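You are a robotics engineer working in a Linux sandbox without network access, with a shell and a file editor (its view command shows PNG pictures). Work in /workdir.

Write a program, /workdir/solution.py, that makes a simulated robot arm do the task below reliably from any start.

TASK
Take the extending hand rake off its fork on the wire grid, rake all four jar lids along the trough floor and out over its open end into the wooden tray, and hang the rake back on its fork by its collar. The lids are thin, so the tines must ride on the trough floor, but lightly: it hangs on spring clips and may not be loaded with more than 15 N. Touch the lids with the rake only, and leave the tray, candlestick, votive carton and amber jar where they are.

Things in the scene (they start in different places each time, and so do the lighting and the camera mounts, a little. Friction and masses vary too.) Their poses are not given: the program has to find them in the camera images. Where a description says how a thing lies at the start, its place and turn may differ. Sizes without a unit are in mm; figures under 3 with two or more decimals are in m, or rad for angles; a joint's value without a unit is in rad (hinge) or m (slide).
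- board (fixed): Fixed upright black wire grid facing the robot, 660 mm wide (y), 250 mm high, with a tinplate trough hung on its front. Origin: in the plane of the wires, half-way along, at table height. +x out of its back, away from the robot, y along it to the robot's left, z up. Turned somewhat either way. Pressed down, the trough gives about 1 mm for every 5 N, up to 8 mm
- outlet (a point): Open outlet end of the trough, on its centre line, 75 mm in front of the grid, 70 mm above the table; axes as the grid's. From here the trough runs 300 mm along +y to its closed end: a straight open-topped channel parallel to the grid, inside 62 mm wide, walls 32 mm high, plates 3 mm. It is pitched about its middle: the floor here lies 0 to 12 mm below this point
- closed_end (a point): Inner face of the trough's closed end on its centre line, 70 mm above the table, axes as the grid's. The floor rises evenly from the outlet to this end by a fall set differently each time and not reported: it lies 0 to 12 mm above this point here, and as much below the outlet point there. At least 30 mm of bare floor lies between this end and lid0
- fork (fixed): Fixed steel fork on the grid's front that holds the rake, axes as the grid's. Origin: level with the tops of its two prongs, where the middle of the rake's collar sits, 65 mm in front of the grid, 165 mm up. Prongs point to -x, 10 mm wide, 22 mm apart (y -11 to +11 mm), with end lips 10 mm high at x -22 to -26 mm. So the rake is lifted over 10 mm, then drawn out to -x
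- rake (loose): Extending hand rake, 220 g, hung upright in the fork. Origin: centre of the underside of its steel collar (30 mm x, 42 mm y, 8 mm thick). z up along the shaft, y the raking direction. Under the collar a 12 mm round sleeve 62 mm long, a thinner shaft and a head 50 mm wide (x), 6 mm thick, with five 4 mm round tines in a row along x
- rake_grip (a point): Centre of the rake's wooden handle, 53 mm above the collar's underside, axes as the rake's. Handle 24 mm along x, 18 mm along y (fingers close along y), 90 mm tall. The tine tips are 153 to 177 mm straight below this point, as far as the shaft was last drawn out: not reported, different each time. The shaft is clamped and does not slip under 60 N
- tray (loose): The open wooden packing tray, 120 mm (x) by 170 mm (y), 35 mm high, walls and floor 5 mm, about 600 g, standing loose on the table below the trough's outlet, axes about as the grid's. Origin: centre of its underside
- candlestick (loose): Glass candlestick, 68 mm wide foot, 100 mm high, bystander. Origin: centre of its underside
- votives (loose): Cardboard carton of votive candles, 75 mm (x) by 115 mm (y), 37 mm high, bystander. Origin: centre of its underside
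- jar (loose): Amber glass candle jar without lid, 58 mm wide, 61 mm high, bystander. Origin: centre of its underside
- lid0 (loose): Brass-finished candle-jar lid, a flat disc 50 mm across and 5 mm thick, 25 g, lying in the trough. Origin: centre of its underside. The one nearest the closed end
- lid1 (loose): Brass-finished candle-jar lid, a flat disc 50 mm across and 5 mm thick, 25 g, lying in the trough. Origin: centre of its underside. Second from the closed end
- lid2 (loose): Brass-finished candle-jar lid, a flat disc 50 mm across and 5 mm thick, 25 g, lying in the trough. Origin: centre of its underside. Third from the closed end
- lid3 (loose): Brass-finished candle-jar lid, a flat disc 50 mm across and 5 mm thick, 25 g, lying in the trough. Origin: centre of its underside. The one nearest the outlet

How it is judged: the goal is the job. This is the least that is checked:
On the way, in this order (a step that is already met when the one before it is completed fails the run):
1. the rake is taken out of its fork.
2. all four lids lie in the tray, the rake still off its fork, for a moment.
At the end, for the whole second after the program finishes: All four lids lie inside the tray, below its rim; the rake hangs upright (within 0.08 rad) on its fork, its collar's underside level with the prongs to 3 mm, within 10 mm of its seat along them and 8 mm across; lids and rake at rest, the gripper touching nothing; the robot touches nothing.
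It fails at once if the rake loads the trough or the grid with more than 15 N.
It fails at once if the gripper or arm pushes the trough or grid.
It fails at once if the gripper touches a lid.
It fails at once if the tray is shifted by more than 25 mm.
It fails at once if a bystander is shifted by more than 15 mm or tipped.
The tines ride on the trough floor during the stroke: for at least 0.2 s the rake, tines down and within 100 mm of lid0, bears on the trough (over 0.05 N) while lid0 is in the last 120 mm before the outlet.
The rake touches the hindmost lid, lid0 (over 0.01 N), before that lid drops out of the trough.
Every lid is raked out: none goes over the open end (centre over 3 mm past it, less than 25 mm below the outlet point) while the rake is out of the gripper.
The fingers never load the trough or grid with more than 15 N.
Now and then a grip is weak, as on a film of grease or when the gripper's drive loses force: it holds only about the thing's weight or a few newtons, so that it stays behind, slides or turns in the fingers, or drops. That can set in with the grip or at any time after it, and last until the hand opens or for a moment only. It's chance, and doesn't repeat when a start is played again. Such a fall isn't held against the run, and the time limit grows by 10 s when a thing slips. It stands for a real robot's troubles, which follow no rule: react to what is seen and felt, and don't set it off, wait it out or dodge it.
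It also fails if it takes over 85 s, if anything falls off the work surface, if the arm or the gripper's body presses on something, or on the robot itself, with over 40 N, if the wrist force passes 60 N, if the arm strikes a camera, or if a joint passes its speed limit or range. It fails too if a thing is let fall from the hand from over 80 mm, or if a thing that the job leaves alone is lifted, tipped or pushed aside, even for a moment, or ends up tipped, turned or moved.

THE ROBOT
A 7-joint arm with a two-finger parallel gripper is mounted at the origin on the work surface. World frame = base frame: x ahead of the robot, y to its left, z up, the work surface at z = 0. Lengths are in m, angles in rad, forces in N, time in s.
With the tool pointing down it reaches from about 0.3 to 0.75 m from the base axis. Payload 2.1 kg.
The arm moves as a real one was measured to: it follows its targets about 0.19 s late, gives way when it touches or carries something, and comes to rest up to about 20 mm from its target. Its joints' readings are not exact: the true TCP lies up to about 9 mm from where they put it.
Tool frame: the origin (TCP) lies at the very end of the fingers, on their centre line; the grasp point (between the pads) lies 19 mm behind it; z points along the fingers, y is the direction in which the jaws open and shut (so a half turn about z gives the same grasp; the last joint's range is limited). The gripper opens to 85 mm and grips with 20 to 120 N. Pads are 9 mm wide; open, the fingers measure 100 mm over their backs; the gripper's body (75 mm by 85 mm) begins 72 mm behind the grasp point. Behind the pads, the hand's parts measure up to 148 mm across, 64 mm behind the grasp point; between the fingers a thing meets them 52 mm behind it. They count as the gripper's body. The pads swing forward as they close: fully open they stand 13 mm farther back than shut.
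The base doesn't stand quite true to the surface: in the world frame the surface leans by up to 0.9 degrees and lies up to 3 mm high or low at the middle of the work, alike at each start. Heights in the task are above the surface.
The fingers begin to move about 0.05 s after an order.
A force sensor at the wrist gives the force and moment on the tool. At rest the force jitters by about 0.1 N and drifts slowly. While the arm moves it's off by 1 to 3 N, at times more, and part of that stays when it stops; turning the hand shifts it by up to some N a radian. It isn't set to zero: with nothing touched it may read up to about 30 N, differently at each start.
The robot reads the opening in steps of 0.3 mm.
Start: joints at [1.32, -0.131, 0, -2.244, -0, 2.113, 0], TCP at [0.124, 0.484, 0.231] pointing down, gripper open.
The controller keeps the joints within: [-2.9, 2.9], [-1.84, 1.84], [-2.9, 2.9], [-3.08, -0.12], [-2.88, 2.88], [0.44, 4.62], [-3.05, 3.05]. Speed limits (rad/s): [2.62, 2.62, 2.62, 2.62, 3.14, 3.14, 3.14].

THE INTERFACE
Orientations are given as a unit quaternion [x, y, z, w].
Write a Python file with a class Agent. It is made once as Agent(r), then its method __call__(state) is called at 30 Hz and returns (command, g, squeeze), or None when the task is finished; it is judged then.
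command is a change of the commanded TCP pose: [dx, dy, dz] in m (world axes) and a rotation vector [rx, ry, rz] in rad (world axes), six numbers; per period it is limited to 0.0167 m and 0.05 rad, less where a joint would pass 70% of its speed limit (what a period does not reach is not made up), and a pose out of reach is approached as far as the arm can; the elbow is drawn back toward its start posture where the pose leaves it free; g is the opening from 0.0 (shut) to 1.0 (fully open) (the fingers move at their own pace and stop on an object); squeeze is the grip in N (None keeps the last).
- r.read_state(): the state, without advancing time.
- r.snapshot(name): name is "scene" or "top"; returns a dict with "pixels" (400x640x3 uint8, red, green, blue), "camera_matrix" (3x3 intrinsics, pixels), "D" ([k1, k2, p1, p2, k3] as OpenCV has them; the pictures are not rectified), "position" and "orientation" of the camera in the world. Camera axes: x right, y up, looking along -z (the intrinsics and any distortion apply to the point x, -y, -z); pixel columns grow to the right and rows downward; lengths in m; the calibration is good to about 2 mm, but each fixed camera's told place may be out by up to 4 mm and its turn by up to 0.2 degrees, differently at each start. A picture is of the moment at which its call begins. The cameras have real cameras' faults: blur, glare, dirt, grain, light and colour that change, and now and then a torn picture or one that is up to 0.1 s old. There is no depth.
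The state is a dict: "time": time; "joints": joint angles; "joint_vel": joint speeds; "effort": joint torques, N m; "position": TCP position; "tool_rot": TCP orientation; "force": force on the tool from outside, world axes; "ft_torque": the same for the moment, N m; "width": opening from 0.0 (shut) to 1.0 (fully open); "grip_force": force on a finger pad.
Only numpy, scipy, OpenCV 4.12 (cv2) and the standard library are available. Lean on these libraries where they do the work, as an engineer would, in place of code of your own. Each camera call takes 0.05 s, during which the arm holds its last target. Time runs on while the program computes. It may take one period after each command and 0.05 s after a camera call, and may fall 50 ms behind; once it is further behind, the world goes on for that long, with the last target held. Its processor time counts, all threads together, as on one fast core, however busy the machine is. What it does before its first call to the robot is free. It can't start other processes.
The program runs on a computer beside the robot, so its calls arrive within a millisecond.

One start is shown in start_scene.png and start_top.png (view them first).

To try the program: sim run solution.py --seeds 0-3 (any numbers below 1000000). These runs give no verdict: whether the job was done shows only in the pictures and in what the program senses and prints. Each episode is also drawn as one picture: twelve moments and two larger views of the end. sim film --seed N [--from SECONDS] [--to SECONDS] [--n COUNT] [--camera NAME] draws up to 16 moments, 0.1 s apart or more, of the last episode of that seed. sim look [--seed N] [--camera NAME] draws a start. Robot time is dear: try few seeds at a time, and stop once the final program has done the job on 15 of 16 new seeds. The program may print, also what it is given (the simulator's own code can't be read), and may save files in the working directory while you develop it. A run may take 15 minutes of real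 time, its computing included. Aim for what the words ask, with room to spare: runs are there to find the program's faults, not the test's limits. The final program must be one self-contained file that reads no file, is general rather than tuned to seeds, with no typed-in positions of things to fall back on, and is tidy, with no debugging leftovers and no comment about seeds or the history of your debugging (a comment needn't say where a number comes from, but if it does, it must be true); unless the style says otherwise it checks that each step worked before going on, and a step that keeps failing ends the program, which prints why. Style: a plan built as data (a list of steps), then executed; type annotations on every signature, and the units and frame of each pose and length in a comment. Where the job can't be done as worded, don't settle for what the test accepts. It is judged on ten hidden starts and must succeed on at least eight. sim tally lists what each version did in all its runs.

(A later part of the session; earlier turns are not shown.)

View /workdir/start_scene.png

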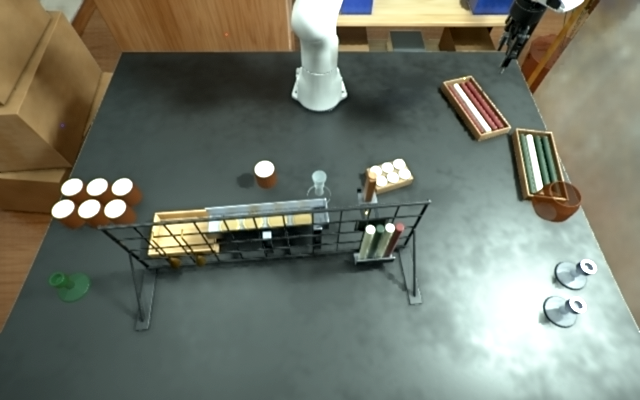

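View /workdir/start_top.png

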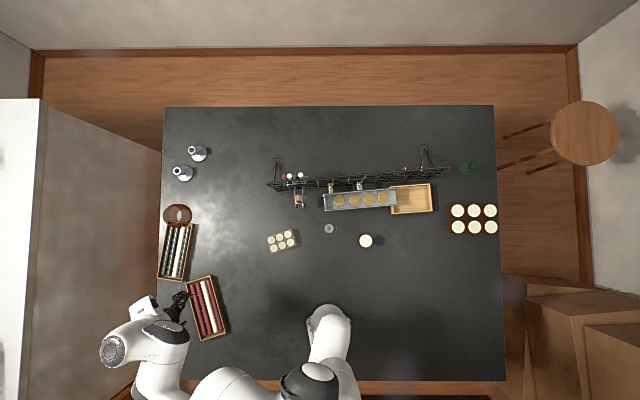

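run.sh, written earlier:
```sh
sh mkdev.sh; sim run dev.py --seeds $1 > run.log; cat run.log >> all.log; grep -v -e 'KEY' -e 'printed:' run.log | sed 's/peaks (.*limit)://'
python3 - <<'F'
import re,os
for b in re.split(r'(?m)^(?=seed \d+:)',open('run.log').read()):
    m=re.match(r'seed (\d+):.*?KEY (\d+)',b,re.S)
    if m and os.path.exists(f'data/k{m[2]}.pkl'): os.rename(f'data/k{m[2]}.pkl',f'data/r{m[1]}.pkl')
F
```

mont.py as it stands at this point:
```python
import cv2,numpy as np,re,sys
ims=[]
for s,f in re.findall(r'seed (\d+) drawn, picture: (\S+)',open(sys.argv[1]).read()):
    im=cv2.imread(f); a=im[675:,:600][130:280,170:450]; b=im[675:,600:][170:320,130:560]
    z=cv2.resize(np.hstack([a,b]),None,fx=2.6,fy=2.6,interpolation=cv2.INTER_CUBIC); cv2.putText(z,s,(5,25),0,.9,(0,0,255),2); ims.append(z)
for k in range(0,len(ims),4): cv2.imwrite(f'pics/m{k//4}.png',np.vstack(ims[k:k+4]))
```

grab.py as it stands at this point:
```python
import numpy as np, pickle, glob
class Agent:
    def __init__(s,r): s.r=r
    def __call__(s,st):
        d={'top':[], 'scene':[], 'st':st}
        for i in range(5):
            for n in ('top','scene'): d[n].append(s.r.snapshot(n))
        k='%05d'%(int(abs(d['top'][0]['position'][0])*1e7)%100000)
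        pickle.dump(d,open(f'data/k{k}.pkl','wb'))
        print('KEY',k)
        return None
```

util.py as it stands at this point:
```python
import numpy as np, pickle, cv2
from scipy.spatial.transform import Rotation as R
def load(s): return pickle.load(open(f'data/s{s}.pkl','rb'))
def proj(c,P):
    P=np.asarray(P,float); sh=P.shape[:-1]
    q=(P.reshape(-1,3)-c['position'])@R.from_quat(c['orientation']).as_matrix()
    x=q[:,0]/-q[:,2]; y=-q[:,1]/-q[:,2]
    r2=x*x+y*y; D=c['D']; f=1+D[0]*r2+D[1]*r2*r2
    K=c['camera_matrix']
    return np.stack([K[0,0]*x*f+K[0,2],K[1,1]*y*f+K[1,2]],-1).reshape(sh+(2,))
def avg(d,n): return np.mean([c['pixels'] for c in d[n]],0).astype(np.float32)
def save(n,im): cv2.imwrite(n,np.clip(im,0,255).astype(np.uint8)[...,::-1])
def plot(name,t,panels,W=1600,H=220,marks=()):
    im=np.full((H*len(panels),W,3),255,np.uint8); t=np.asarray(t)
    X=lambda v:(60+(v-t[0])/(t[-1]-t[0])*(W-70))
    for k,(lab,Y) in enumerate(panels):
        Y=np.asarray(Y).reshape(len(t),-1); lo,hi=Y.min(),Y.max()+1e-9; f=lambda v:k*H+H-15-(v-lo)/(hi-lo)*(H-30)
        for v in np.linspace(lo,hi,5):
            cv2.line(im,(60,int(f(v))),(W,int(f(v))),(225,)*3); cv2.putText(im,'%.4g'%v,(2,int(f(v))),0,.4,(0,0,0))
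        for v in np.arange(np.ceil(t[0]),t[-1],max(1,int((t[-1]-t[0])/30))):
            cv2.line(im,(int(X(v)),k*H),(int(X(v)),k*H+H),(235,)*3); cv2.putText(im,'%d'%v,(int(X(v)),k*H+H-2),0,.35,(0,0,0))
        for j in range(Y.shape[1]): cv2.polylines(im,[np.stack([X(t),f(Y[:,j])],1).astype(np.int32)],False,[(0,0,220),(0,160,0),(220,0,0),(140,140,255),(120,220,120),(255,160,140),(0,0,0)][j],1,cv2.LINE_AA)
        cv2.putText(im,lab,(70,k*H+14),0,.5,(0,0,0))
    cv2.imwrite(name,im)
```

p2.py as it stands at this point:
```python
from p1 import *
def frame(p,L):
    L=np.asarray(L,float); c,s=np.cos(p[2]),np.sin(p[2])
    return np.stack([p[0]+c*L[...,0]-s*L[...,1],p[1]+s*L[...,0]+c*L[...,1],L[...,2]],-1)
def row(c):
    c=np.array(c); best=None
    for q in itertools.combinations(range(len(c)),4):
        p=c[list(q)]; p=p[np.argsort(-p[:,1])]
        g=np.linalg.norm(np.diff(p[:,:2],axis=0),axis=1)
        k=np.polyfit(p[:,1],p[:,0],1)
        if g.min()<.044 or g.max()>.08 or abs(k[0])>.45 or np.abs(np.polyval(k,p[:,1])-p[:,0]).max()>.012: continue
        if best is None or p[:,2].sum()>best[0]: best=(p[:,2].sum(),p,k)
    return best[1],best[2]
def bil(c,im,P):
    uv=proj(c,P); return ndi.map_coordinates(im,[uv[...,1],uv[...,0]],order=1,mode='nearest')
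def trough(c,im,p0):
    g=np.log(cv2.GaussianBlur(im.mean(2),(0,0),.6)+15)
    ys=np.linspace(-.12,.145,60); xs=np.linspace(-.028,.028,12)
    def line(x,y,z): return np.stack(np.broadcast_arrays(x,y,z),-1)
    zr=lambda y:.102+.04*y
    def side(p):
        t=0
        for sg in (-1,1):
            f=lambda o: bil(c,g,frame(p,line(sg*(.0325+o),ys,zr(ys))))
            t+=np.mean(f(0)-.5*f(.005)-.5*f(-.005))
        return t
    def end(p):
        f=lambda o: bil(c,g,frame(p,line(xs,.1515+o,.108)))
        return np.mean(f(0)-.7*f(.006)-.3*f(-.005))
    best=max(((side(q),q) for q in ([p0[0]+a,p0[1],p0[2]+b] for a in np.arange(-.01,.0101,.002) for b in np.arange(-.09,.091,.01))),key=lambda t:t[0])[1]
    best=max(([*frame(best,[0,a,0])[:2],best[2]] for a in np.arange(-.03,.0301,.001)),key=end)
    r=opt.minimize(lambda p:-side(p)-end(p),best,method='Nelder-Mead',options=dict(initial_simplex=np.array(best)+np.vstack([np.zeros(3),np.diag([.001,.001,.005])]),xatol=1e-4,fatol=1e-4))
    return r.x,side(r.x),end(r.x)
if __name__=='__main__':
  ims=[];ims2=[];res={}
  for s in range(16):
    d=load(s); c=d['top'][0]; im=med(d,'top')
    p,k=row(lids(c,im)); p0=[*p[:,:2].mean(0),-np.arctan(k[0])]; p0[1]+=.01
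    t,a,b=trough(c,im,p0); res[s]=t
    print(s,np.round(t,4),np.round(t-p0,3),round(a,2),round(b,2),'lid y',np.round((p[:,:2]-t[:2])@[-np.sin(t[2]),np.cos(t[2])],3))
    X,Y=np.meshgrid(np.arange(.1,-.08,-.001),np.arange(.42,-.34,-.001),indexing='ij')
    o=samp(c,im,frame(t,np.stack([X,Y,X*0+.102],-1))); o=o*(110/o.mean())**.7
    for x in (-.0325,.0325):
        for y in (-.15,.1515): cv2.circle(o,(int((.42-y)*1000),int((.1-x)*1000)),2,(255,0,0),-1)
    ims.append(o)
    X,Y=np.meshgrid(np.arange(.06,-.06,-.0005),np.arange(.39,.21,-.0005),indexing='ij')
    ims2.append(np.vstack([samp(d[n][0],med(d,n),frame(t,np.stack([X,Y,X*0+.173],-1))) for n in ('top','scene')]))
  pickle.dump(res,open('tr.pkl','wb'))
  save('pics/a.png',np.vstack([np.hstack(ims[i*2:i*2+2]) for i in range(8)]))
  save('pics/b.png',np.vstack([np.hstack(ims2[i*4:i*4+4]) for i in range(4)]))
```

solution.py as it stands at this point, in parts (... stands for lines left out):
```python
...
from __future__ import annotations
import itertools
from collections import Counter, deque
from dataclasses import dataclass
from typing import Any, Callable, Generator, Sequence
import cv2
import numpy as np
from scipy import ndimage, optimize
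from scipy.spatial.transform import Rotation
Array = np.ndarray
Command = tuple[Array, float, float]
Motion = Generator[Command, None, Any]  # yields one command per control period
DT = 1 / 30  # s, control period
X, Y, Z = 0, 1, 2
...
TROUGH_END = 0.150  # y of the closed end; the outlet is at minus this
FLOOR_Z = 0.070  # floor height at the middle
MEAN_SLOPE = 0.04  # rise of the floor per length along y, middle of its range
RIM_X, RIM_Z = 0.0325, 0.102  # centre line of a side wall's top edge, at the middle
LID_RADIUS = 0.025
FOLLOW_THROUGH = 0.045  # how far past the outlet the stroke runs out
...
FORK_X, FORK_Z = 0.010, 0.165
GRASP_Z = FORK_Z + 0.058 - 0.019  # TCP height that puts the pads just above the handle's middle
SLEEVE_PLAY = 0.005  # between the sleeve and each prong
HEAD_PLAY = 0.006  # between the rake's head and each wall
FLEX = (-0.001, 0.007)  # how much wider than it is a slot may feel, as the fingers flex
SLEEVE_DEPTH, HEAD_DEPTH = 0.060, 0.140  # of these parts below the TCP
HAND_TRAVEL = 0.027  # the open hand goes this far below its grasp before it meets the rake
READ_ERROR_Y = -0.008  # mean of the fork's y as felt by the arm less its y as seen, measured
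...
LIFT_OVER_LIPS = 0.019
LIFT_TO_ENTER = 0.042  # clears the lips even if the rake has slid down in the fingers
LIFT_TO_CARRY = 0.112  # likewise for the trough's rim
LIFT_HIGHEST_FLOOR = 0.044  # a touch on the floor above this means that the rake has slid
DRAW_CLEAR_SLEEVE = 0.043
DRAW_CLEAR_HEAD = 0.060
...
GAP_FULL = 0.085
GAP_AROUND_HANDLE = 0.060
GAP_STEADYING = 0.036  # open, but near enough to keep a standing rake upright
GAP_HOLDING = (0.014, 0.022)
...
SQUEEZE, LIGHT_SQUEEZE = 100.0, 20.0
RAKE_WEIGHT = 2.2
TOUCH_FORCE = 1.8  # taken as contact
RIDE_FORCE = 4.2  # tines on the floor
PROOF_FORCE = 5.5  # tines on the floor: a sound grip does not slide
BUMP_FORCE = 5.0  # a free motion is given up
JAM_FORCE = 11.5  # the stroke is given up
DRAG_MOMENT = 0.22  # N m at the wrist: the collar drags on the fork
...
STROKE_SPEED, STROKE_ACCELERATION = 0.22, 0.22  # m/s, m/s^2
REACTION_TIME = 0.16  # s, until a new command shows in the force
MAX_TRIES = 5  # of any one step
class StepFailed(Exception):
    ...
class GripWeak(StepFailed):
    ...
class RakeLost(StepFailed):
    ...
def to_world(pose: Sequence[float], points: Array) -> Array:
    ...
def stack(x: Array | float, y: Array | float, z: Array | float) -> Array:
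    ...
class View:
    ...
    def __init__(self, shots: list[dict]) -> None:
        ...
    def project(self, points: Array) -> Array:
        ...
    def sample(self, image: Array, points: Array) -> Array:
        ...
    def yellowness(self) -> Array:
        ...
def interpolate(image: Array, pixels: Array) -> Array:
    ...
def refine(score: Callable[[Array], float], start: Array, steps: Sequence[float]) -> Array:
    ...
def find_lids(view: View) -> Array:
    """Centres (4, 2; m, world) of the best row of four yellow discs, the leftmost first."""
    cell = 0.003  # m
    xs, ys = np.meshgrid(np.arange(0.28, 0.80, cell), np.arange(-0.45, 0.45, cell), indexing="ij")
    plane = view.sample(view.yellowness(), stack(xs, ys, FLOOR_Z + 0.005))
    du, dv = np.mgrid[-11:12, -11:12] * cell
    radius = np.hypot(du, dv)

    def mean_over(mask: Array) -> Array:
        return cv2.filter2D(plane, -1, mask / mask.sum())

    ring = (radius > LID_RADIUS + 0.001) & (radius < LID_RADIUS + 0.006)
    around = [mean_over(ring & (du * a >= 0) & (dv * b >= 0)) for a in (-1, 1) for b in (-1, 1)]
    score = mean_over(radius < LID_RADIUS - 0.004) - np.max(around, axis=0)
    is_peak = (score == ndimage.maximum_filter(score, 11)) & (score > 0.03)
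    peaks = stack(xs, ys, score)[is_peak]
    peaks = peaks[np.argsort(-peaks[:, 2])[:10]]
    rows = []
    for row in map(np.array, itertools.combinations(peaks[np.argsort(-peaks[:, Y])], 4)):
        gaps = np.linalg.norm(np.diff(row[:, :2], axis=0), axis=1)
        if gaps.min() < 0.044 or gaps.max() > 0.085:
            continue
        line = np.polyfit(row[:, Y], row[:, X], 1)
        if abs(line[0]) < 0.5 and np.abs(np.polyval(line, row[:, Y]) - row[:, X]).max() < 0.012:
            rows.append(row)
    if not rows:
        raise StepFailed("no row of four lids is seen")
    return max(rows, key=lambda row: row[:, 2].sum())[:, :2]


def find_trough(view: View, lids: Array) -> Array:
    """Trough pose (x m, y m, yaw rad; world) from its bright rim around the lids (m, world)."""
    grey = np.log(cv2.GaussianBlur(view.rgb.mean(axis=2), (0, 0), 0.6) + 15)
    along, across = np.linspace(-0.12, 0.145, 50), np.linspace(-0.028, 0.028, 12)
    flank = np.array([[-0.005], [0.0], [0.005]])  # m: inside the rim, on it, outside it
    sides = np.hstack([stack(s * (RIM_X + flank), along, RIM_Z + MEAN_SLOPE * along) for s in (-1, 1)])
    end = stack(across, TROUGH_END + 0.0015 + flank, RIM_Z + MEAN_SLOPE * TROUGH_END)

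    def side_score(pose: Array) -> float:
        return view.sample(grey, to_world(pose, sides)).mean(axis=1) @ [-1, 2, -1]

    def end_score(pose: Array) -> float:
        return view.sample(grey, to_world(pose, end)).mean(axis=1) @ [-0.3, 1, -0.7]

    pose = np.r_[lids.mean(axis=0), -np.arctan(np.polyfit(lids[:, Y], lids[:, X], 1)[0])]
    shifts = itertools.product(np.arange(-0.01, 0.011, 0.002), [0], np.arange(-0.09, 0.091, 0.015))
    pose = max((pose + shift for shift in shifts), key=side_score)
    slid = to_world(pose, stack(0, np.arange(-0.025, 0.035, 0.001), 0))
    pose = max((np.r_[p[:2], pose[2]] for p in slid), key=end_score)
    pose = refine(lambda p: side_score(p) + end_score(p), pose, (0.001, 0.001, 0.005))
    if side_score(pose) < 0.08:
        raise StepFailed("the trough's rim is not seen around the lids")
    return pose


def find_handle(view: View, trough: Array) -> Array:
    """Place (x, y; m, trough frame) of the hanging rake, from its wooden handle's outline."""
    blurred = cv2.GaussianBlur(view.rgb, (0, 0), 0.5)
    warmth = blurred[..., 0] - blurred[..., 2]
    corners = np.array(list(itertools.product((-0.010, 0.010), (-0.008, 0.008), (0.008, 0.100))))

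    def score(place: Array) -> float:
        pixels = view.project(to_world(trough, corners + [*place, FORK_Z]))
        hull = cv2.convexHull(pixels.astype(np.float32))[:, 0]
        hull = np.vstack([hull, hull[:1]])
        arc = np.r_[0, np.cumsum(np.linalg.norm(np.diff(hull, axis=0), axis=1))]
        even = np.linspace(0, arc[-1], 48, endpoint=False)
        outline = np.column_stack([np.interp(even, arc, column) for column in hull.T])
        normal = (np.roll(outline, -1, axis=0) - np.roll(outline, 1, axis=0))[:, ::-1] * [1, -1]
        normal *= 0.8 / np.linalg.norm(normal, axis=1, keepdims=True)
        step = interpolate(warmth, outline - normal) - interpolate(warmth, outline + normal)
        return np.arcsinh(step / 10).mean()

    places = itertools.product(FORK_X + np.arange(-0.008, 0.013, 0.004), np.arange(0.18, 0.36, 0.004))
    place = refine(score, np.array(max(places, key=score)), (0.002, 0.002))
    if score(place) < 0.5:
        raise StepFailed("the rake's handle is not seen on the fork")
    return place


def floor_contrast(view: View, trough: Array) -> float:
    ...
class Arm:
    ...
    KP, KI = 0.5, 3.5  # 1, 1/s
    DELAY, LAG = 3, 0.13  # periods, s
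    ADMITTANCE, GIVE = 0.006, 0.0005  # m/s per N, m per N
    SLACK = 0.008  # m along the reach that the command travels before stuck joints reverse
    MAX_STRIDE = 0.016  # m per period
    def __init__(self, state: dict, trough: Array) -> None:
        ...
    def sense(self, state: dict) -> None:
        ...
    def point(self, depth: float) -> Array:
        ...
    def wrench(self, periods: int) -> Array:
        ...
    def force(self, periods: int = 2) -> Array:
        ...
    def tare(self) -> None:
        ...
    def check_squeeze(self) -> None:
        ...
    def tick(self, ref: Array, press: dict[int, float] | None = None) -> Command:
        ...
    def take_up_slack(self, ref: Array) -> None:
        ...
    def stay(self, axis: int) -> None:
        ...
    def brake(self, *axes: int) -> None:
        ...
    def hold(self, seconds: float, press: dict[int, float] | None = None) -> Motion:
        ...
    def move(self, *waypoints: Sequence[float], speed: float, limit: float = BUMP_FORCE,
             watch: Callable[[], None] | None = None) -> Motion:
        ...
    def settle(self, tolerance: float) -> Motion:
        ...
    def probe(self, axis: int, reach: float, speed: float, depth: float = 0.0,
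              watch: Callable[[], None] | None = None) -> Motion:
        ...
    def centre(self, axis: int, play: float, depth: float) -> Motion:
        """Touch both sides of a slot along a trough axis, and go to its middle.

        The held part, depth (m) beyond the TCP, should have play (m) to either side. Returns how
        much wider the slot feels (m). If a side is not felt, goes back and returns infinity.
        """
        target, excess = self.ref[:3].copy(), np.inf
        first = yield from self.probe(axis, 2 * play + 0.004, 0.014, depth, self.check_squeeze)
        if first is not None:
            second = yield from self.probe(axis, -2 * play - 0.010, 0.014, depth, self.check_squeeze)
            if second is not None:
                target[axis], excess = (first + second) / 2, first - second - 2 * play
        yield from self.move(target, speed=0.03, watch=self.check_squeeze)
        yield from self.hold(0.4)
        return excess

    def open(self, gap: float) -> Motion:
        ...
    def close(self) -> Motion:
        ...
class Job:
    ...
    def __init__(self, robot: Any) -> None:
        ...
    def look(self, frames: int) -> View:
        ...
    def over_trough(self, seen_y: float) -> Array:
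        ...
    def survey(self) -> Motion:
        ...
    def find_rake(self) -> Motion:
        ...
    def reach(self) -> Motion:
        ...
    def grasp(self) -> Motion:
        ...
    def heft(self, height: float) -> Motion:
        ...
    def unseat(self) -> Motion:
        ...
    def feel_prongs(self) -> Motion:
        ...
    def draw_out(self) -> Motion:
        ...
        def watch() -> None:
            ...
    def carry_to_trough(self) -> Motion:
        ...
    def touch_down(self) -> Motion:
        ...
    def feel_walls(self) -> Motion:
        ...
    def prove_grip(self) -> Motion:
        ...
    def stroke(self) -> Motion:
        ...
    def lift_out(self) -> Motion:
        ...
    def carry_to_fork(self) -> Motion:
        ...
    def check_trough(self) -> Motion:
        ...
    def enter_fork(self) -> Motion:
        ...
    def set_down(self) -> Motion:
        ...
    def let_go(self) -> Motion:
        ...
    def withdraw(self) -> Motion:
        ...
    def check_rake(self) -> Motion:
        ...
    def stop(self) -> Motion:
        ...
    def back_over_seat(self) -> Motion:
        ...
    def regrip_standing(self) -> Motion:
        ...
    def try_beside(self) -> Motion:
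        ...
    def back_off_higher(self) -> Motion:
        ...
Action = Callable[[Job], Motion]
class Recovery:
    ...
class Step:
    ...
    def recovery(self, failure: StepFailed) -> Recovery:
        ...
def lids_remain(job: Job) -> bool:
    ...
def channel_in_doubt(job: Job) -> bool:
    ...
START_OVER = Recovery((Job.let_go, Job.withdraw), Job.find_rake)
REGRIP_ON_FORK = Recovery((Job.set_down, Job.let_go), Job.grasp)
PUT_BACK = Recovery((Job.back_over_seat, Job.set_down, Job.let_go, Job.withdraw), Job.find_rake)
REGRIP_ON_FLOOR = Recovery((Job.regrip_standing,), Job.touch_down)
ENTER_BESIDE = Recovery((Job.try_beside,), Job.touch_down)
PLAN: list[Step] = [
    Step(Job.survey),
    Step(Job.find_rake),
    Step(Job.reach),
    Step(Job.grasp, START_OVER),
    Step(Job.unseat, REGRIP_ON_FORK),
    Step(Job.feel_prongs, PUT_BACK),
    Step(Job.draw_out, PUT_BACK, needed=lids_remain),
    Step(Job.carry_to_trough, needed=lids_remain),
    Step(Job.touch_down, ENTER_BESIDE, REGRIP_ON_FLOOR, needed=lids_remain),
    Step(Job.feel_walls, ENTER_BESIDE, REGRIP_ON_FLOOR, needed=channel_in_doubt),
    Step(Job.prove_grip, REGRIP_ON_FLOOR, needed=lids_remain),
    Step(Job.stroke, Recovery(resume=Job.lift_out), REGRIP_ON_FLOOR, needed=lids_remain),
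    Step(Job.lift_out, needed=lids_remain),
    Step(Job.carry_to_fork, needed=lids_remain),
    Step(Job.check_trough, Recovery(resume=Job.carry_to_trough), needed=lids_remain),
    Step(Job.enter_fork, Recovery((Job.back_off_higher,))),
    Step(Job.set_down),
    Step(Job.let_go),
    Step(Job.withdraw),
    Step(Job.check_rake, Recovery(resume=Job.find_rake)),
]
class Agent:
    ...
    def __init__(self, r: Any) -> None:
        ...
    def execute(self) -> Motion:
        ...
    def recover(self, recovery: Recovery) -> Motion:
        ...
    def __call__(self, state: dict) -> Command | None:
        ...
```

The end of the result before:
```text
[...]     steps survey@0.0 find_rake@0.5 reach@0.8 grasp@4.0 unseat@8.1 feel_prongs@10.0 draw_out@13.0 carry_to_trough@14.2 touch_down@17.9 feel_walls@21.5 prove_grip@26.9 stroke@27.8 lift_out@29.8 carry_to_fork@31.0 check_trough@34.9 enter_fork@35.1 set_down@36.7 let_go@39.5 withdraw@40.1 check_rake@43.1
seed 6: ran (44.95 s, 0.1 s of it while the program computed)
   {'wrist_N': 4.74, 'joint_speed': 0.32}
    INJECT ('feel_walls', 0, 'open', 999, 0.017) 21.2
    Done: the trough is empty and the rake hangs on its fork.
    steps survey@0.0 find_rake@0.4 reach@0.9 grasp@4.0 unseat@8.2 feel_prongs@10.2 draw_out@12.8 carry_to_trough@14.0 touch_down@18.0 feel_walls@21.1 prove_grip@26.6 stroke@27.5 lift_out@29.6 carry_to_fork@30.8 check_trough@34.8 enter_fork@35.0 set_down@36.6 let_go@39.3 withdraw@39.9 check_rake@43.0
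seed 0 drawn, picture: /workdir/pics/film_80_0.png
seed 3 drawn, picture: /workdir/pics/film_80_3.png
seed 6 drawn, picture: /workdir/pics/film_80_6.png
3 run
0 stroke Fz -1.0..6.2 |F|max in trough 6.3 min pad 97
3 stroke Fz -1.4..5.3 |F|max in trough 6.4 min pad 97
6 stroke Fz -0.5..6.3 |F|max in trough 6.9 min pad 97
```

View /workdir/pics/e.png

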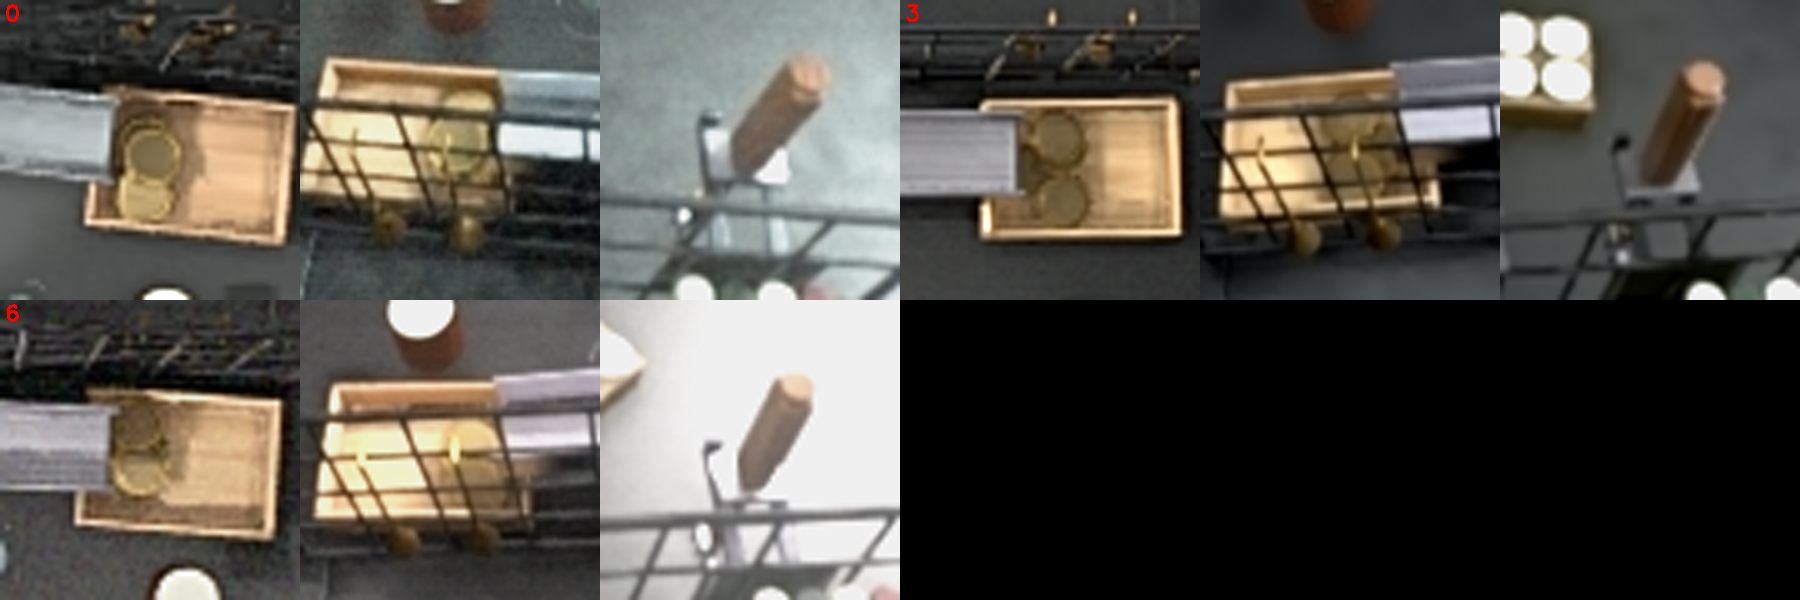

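```bash
cd /workdir; sed -i 's/2 \* play + 0.004/2 * play + 0.007/' solution.py; sim run solution.py --seeds 200-207 > f1.log; sed 's/peaks (.*limit)://' f1.log | grep -v -e printed: -e drawn; if ! grep -q -e 'Giving up' -e stopped f1.log; then sim run solution.py --seeds 208-215 > f2.log; sed 's/peaks (.*limit)://' f2.log | grep -v -e printed: -e drawn; cat f2.log >> f1.log; fi; sim tally | tail -1
python3 - <<'E'
import cv2,numpy as np,re
ims=[]
for s,f in re.findall(r'seed (\d+) drawn, picture: (\S+)',open('f1.log').read()):
    im=cv2.imread(f); a=im[675:,:600][155:265,180:430]
    z=cv2.resize(a,None,fx=3.7,fy=3.7,interpolation=cv2.INTER_CUBIC); cv2.putText(z,s,(5,25),0,.9,(0,0,255),2); ims.append(z)
for k in range(0,len(ims),8): cv2.imwrite(f'pics/m{k//8}.png',np.vstack([np.hstack(ims[i:i+2]) for i in range(k,k+8,2)]))
E
```

View /workdir/pics/m0.png

View /workdir/pics/m1.png

```text
seed 200: ran (45.11 s, 0.06 s of it while the program computed)
   {'wrist_N': 4.25, 'joint_speed': 0.3}
    Done: the trough is empty and the rake hangs on its fork.
seed 201: ran (44.78 s, 0.07 s of it while the program computed)
   {'wrist_N': 4.24, 'joint_speed': 0.31}
    Done: the trough is empty and the rake hangs on its fork.
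seed 202: ran (48.03 s, 0.07 s of it while the program computed)
   {'wrist_N': 4.1, 'joint_speed': 0.31}
    unseat failed: the grip fell to 36 N
    Done: the trough is empty and the rake hangs on its fork.
seed 203: ran (45.48 s, 0.06 s of it while the program computed)
   {'wrist_N': 5.21, 'joint_speed': 0.3}
    Done: the trough is empty and the rake hangs on its fork.
seed 204: ran (49.73 s, 0.3 s of it while the program computed)
   {'wrist_N': 4.83, 'joint_speed': 0.32}
    check_rake failed: the rake's handle is not seen on the fork
    find_rake failed: the rake's handle is not seen on the fork
    find_rake failed: the rake's handle is not seen on the fork
    find_rake failed: the rake's handle is not seen on the fork
    find_rake failed: the rake's handle is not seen on the fork
    find_rake failed: the rake's handle is not seen on the fork
    Giving up: find_rake failed 5 times.
seed 205: ran (45.0 s, 0.12 s of it while the program computed)
   {'wrist_N': 4.07, 'joint_speed': 0.3}
    Done: the trough is empty and the rake hangs on its fork.
seed 206: ran (52.03 s, 0.14 s of it while the program computed)
   {'wrist_N': 5.35, 'joint_speed': 0.35}
    unseat failed: the grip fell to 30 N
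    Done: the trough is empty and the rake hangs on its fork.
seed 207: ran (44.48 s, 0.12 s of it while the program computed)
   {'wrist_N': 4.02, 'joint_speed': 0.31}
    Done: the trough is empty and the rake hangs on its fork.
8 run
version 16, solution.py as it stands: 8 runs, on seeds 200-207; peak wrist force 5 N, highest fall 23 mm, largest shift of a thing to be left alone 0 mm
```

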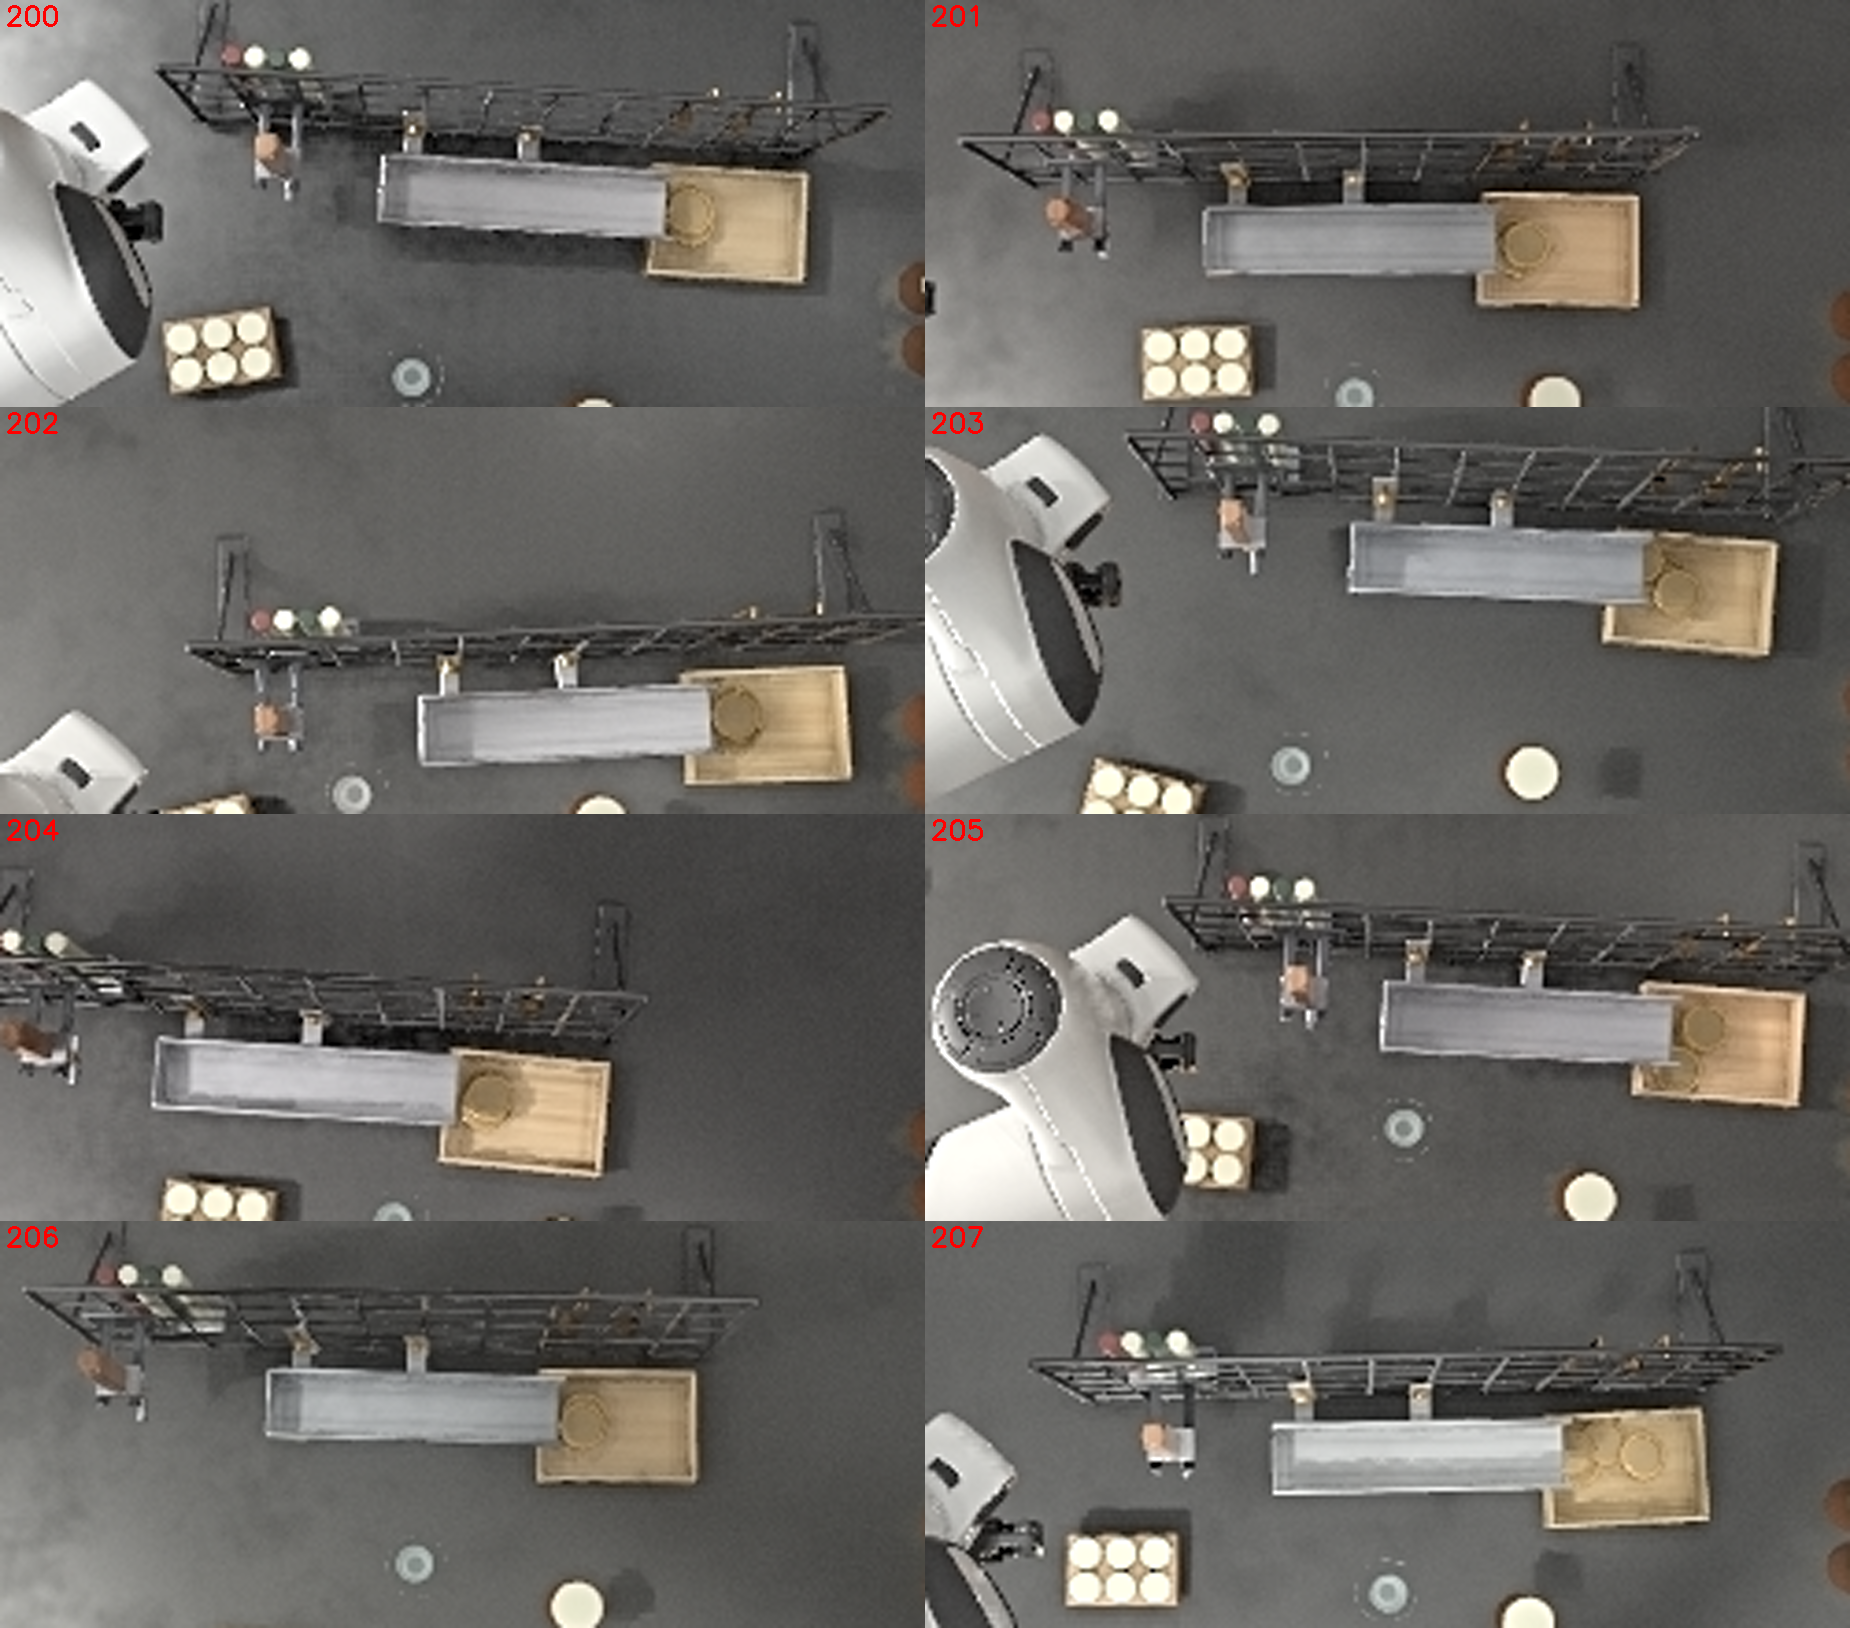

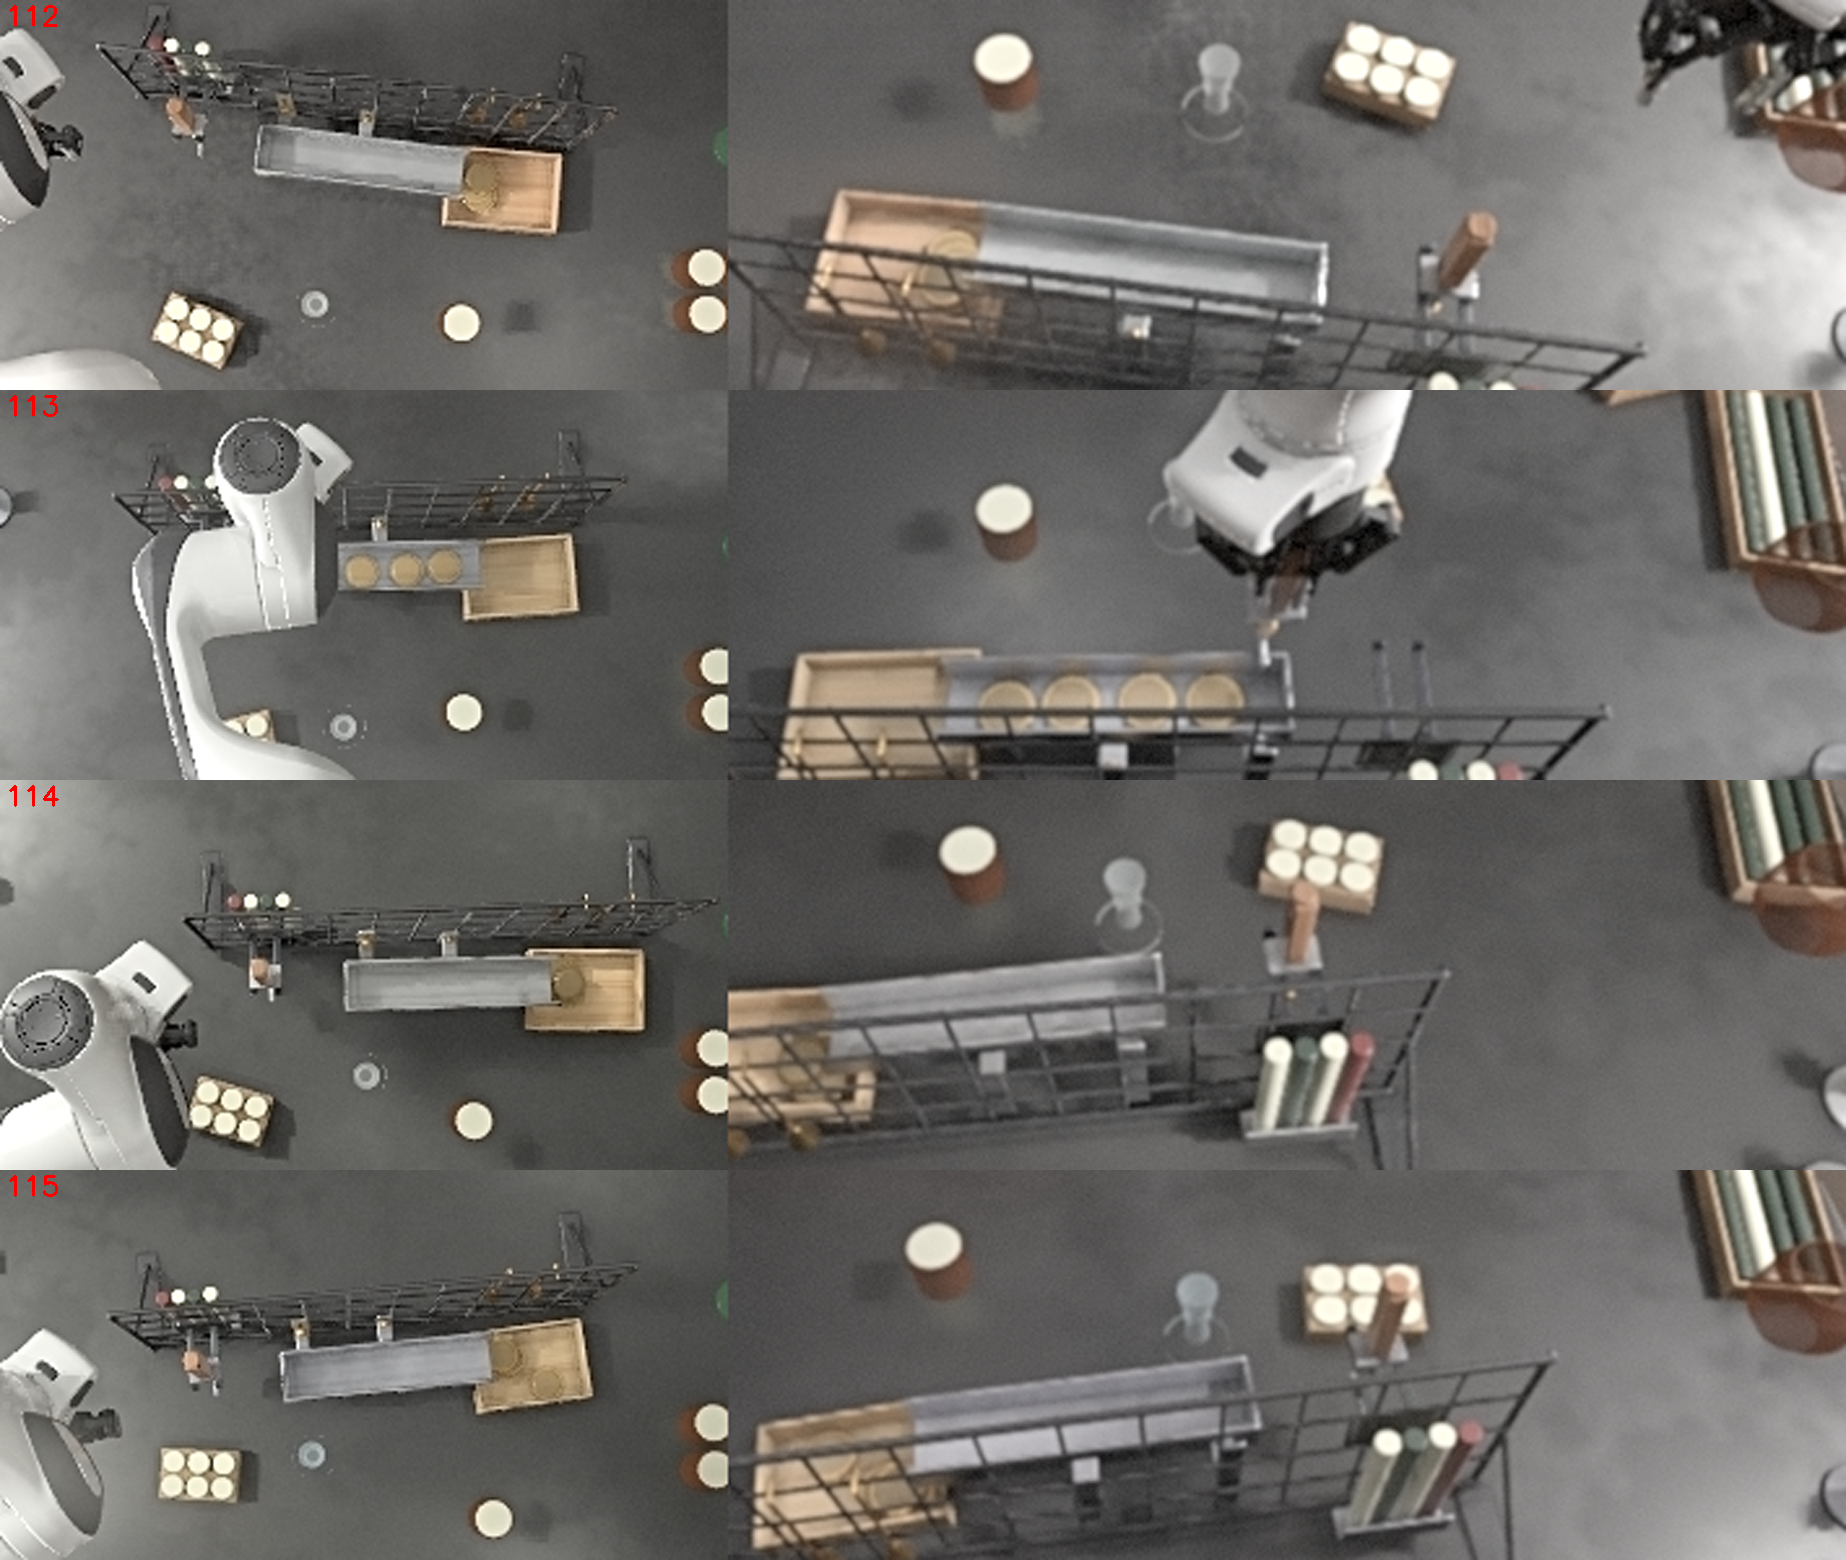

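```bash
cd /workdir; bash run.sh 204 | cut -c1-120; sim run grab.py --seeds 204,300-329 > grab.log; python3 - <<'E'
import re,os
t=open('grab.log').read()
for s,k in re.findall(r'seed (\d+):.*?KEY (\d+)',t,re.S): os.rename(f'data/k{k}.pkl',f'data/s{s}.pkl')
E
cat > marg.py <<'E'
from util import *
src=open('solution.py').read().replace("    if score(place) <","    LOG['h']=score(place)\n    if 0 and score(place) <").replace("    if side_score(pose) <","    LOG['s']=side_score(pose); LOG['e']=end_score(pose)\n    if side_score(pose) <").replace("    return max(rows,","    LOG['l']=max(rows,key=lambda r:r[:,2].sum())[:,2].min()\n    return max(rows,")
open('tmp_s.py','w').write(src+"\nLOG={}\n"); import tmp_s as S
ims=[]
def crop(v,t,h):
    p=v.project(S.to_world(t,np.array([[*h,.263]])))[0]; o=p.astype(int)-20
    z=cv2.resize(v.rgb[o[1]:o[1]+40,o[0]:o[0]+40],None,fx=5,fy=5,interpolation=cv2.INTER_CUBIC); cv2.circle(z,tuple(((p-o+.5)*5).astype(int).tolist()),2,(0,255,0),-1); return z
for s in list(range(300,330))+[204]:
    d=load(s); v=S.View(d['top']); l=S.find_lids(v); t=S.find_trough(v,l); h=S.find_handle(v,t)
    print(s,t.round(3),h.round(4),'lid0 %.3f'%((l[0]-t[:2])@[-np.sin(t[2]),np.cos(t[2])]),{k:round(float(x),2) for k,x in S.LOG.items()},'c %.2f'%S.floor_contrast(v,t)); ims.append(crop(v,t,h))
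L,P,T=pickle.load(open('data/r204.pkl','rb')); v=S.View(P['end'][0]); h=S.find_handle(v,T); print('end',h,S.LOG['h']); ims.append(crop(v,T,h))
save('pics/b.png',np.vstack([np.hstack(ims[i:i+8]) for i in range(0,32,8)]))
E
python3 marg.py
```

View /workdir/pics/b.png

```text
seed 204: ran (55.68 s, 0.18 s of it while the program computed)
   {'wrist_N': 4.59, 'joint_speed': 0.32}
    unseat failed: the grip fell to 74 N
    check_rake failed: the rake's handle is not seen on the fork
    find_rake failed: the rake's handle is not seen on the fork
    find_rake failed: the rake's handle is not seen on the fork
    find_rake failed: the rake's handle is not seen on the fork
    find_rake failed: the rake's handle is not seen on the fork
    find_rake failed: the rake's handle is not seen on the fork
    Giving up: find_rake failed 5 times.
    steps survey@0.0 find_rake@0.5 reach@0.9 grasp@4.1 unseat@7.9 grasp@12.3 unseat@13.7 feel_prongs@15.6 draw_out@18.7 
seed 204 drawn, picture: /workdir/pics/film_89_204.png
1 run
300 [ 0.587 -0.002 -0.061] [0.009  0.2776] lid0 0.086 {'l': 0.21, 's': 0.46, 'e': 0.24, 'h': 1.59} c 0.40
301 [ 0.482 -0.029  0.106] [0.0106 0.2286] lid0 0.084 {'l': 0.26, 's': 0.45, 'e': 0.37, 'h': 1.3} c 0.45
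302 [0.484 0.003 0.021] [0.0109 0.2794] lid0 0.087 {'l': 0.24, 's': 0.49, 'e': 0.26, 'h': 1.87} c 0.41
303 [ 0.617 -0.034 -0.06 ] [0.0096 0.288 ] lid0 0.086 {'l': 0.23, 's': 0.65, 'e': 0.13, 'h': 1.34} c 0.43
304 [0.599 0.139 0.032] [0.0121 0.2219] lid0 0.086 {'l': 0.27, 's': 0.51, 'e': 0.33, 'h': 1.74} c 0.42
305 [ 0.502 -0.017  0.013] [0.0135 0.2609] lid0 0.086 {'l': 0.24, 's': 0.52, 'e': 0.52, 'h': 1.63} c 0.43
306 [0.474 0.025 0.082] [0.009  0.2286] lid0 0.084 {'l': 0.21, 's': 0.64, 'e': 0.37, 'h': 1.66} c 0.44
307 [ 0.508 -0.055  0.1  ] [0.0133 0.288 ] lid0 0.082 {'l': 0.29, 's': 0.45, 'e': 0.49, 'h': 1.54} c 0.47
308 [ 0.478  0.074 -0.003] [0.0141 0.2802] lid0 0.088 {'l': 0.26, 's': 0.77, 'e': 0.37, 'h': 1.75} c 0.40
309 [ 0.577 -0.155  0.03 ] [0.0136 0.2454] lid0 0.083 {'l': 0.25, 's': 0.54, 'e': 0.49, 'h': 1.94} c 0.45
310 [ 0.579 -0.037  0.047] [0.01   0.2747] lid0 0.082 {'l': 0.27, 's': 0.54, 'e': 0.34, 'h': 1.79} c 0.43
311 [0.476 0.045 0.046] [0.0109 0.2321] lid0 0.084 {'l': 0.23, 's': 0.41, 'e': 0.32, 'h': 1.63} c 0.43
312 [ 0.459 -0.14  -0.118] [0.0094 0.2713] lid0 0.087 {'l': 0.27, 's': 0.63, 'e': 0.42, 'h': 1.35} c 0.43
313 [ 0.533 -0.017 -0.024] [0.0133 0.2739] lid0 0.086 {'l': 0.25, 's': 0.51, 'e': 0.41, 'h': 1.49} c 0.43
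314 [ 0.583 -0.08   0.017] [0.0128 0.2456] lid0 0.083 {'l': 0.25, 's': 0.64, 'e': 0.58, 'h': 1.67} c 0.47
315 [ 0.497 -0.059  0.049] [0.0078 0.2833] lid0 0.089 {'l': 0.24, 's': 0.46, 'e': 0.54, 'h': 1.36} c 0.41
316 [ 0.516 -0.011  0.011] [0.0144 0.2926] lid0 0.086 {'l': 0.25, 's': 0.59, 'e': 0.31, 'h': 1.72} c 0.45
317 [0.558 0.043 0.08 ] [0.0125 0.2456] lid0 0.086 {'l': 0.21, 's': 0.62, 'e': 0.32, 'h': 1.46} c 0.44
318 [ 0.475 -0.027 -0.092] [0.012 0.261] lid0 0.088 {'l': 0.25, 's': 0.45, 'e': 0.37, 'h': 1.87} c 0.45
319 [ 0.599 -0.085 -0.049] [0.0157 0.276 ] lid0 0.082 {'l': 0.22, 's': 0.61, 'e': 0.51, 'h': 1.51} c 0.43
320 [ 0.546 -0.077  0.034] [0.0129 0.2868] lid0 0.092 {'l': 0.21, 's': 0.24, 'e': 0.28, 'h': 1.44} c 0.36
321 [ 0.503 -0.     0.054] [0.014  0.2394] lid0 0.087 {'l': 0.21, 's': 0.56, 'e': 0.32, 'h': 1.92} c 0.42
322 [ 0.543  0.062 -0.057] [0.013  0.2622] lid0 0.085 {'l': 0.23, 's': 0.6, 'e': 0.4, 'h': 1.7} c 0.45
323 [ 0.465 -0.049  0.064] [0.0119 0.2931] lid0 0.085 {'l': 0.25, 's': 0.36, 'e': 0.38, 'h': 1.69} c 0.44
324 [ 0.469  0.017 -0.044] [0.013  0.2832] lid0 0.088 {'l': 0.26, 's': 0.38, 'e': 0.42, 'h': 1.72} c 0.44
325 [0.513 0.033 0.038] [0.0147 0.251 ] lid0 0.090 {'l': 0.24, 's': 0.58, 'e': 0.31, 'h': 1.85} c 0.42
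326 [ 0.446 -0.078  0.098] [0.0128 0.2682] lid0 0.087 {'l': 0.25, 's': 0.52, 'e': 0.42, 'h': 1.84} c 0.42
327 [ 0.447  0.045 -0.091] [0.0124 0.2742] lid0 0.085 {'l': 0.3, 's': 0.47, 'e': 0.26, 'h': 1.59} c 0.46
328 [ 0.489 -0.006  0.039] [0.0091 0.2925] lid0 0.084 {'l': 0.22, 's': 0.46, 'e': 0.41, 'h': 1.68} c 0.44
329 [ 0.615 -0.022  0.12 ] [0.0107 0.293 ] lid0 0.086 {'l': 0.26, 's': 0.56, 'e': 0.28, 'h': 1.86} c 0.44
204 [ 0.522  0.118 -0.057] [0.0115 0.2441] lid0 0.083 {'l': 0.21, 's': 0.6, 'e': 0.1, 'h': 0.88} c 0.44
end [0.01087265 0.24559682] 0.45049143
```

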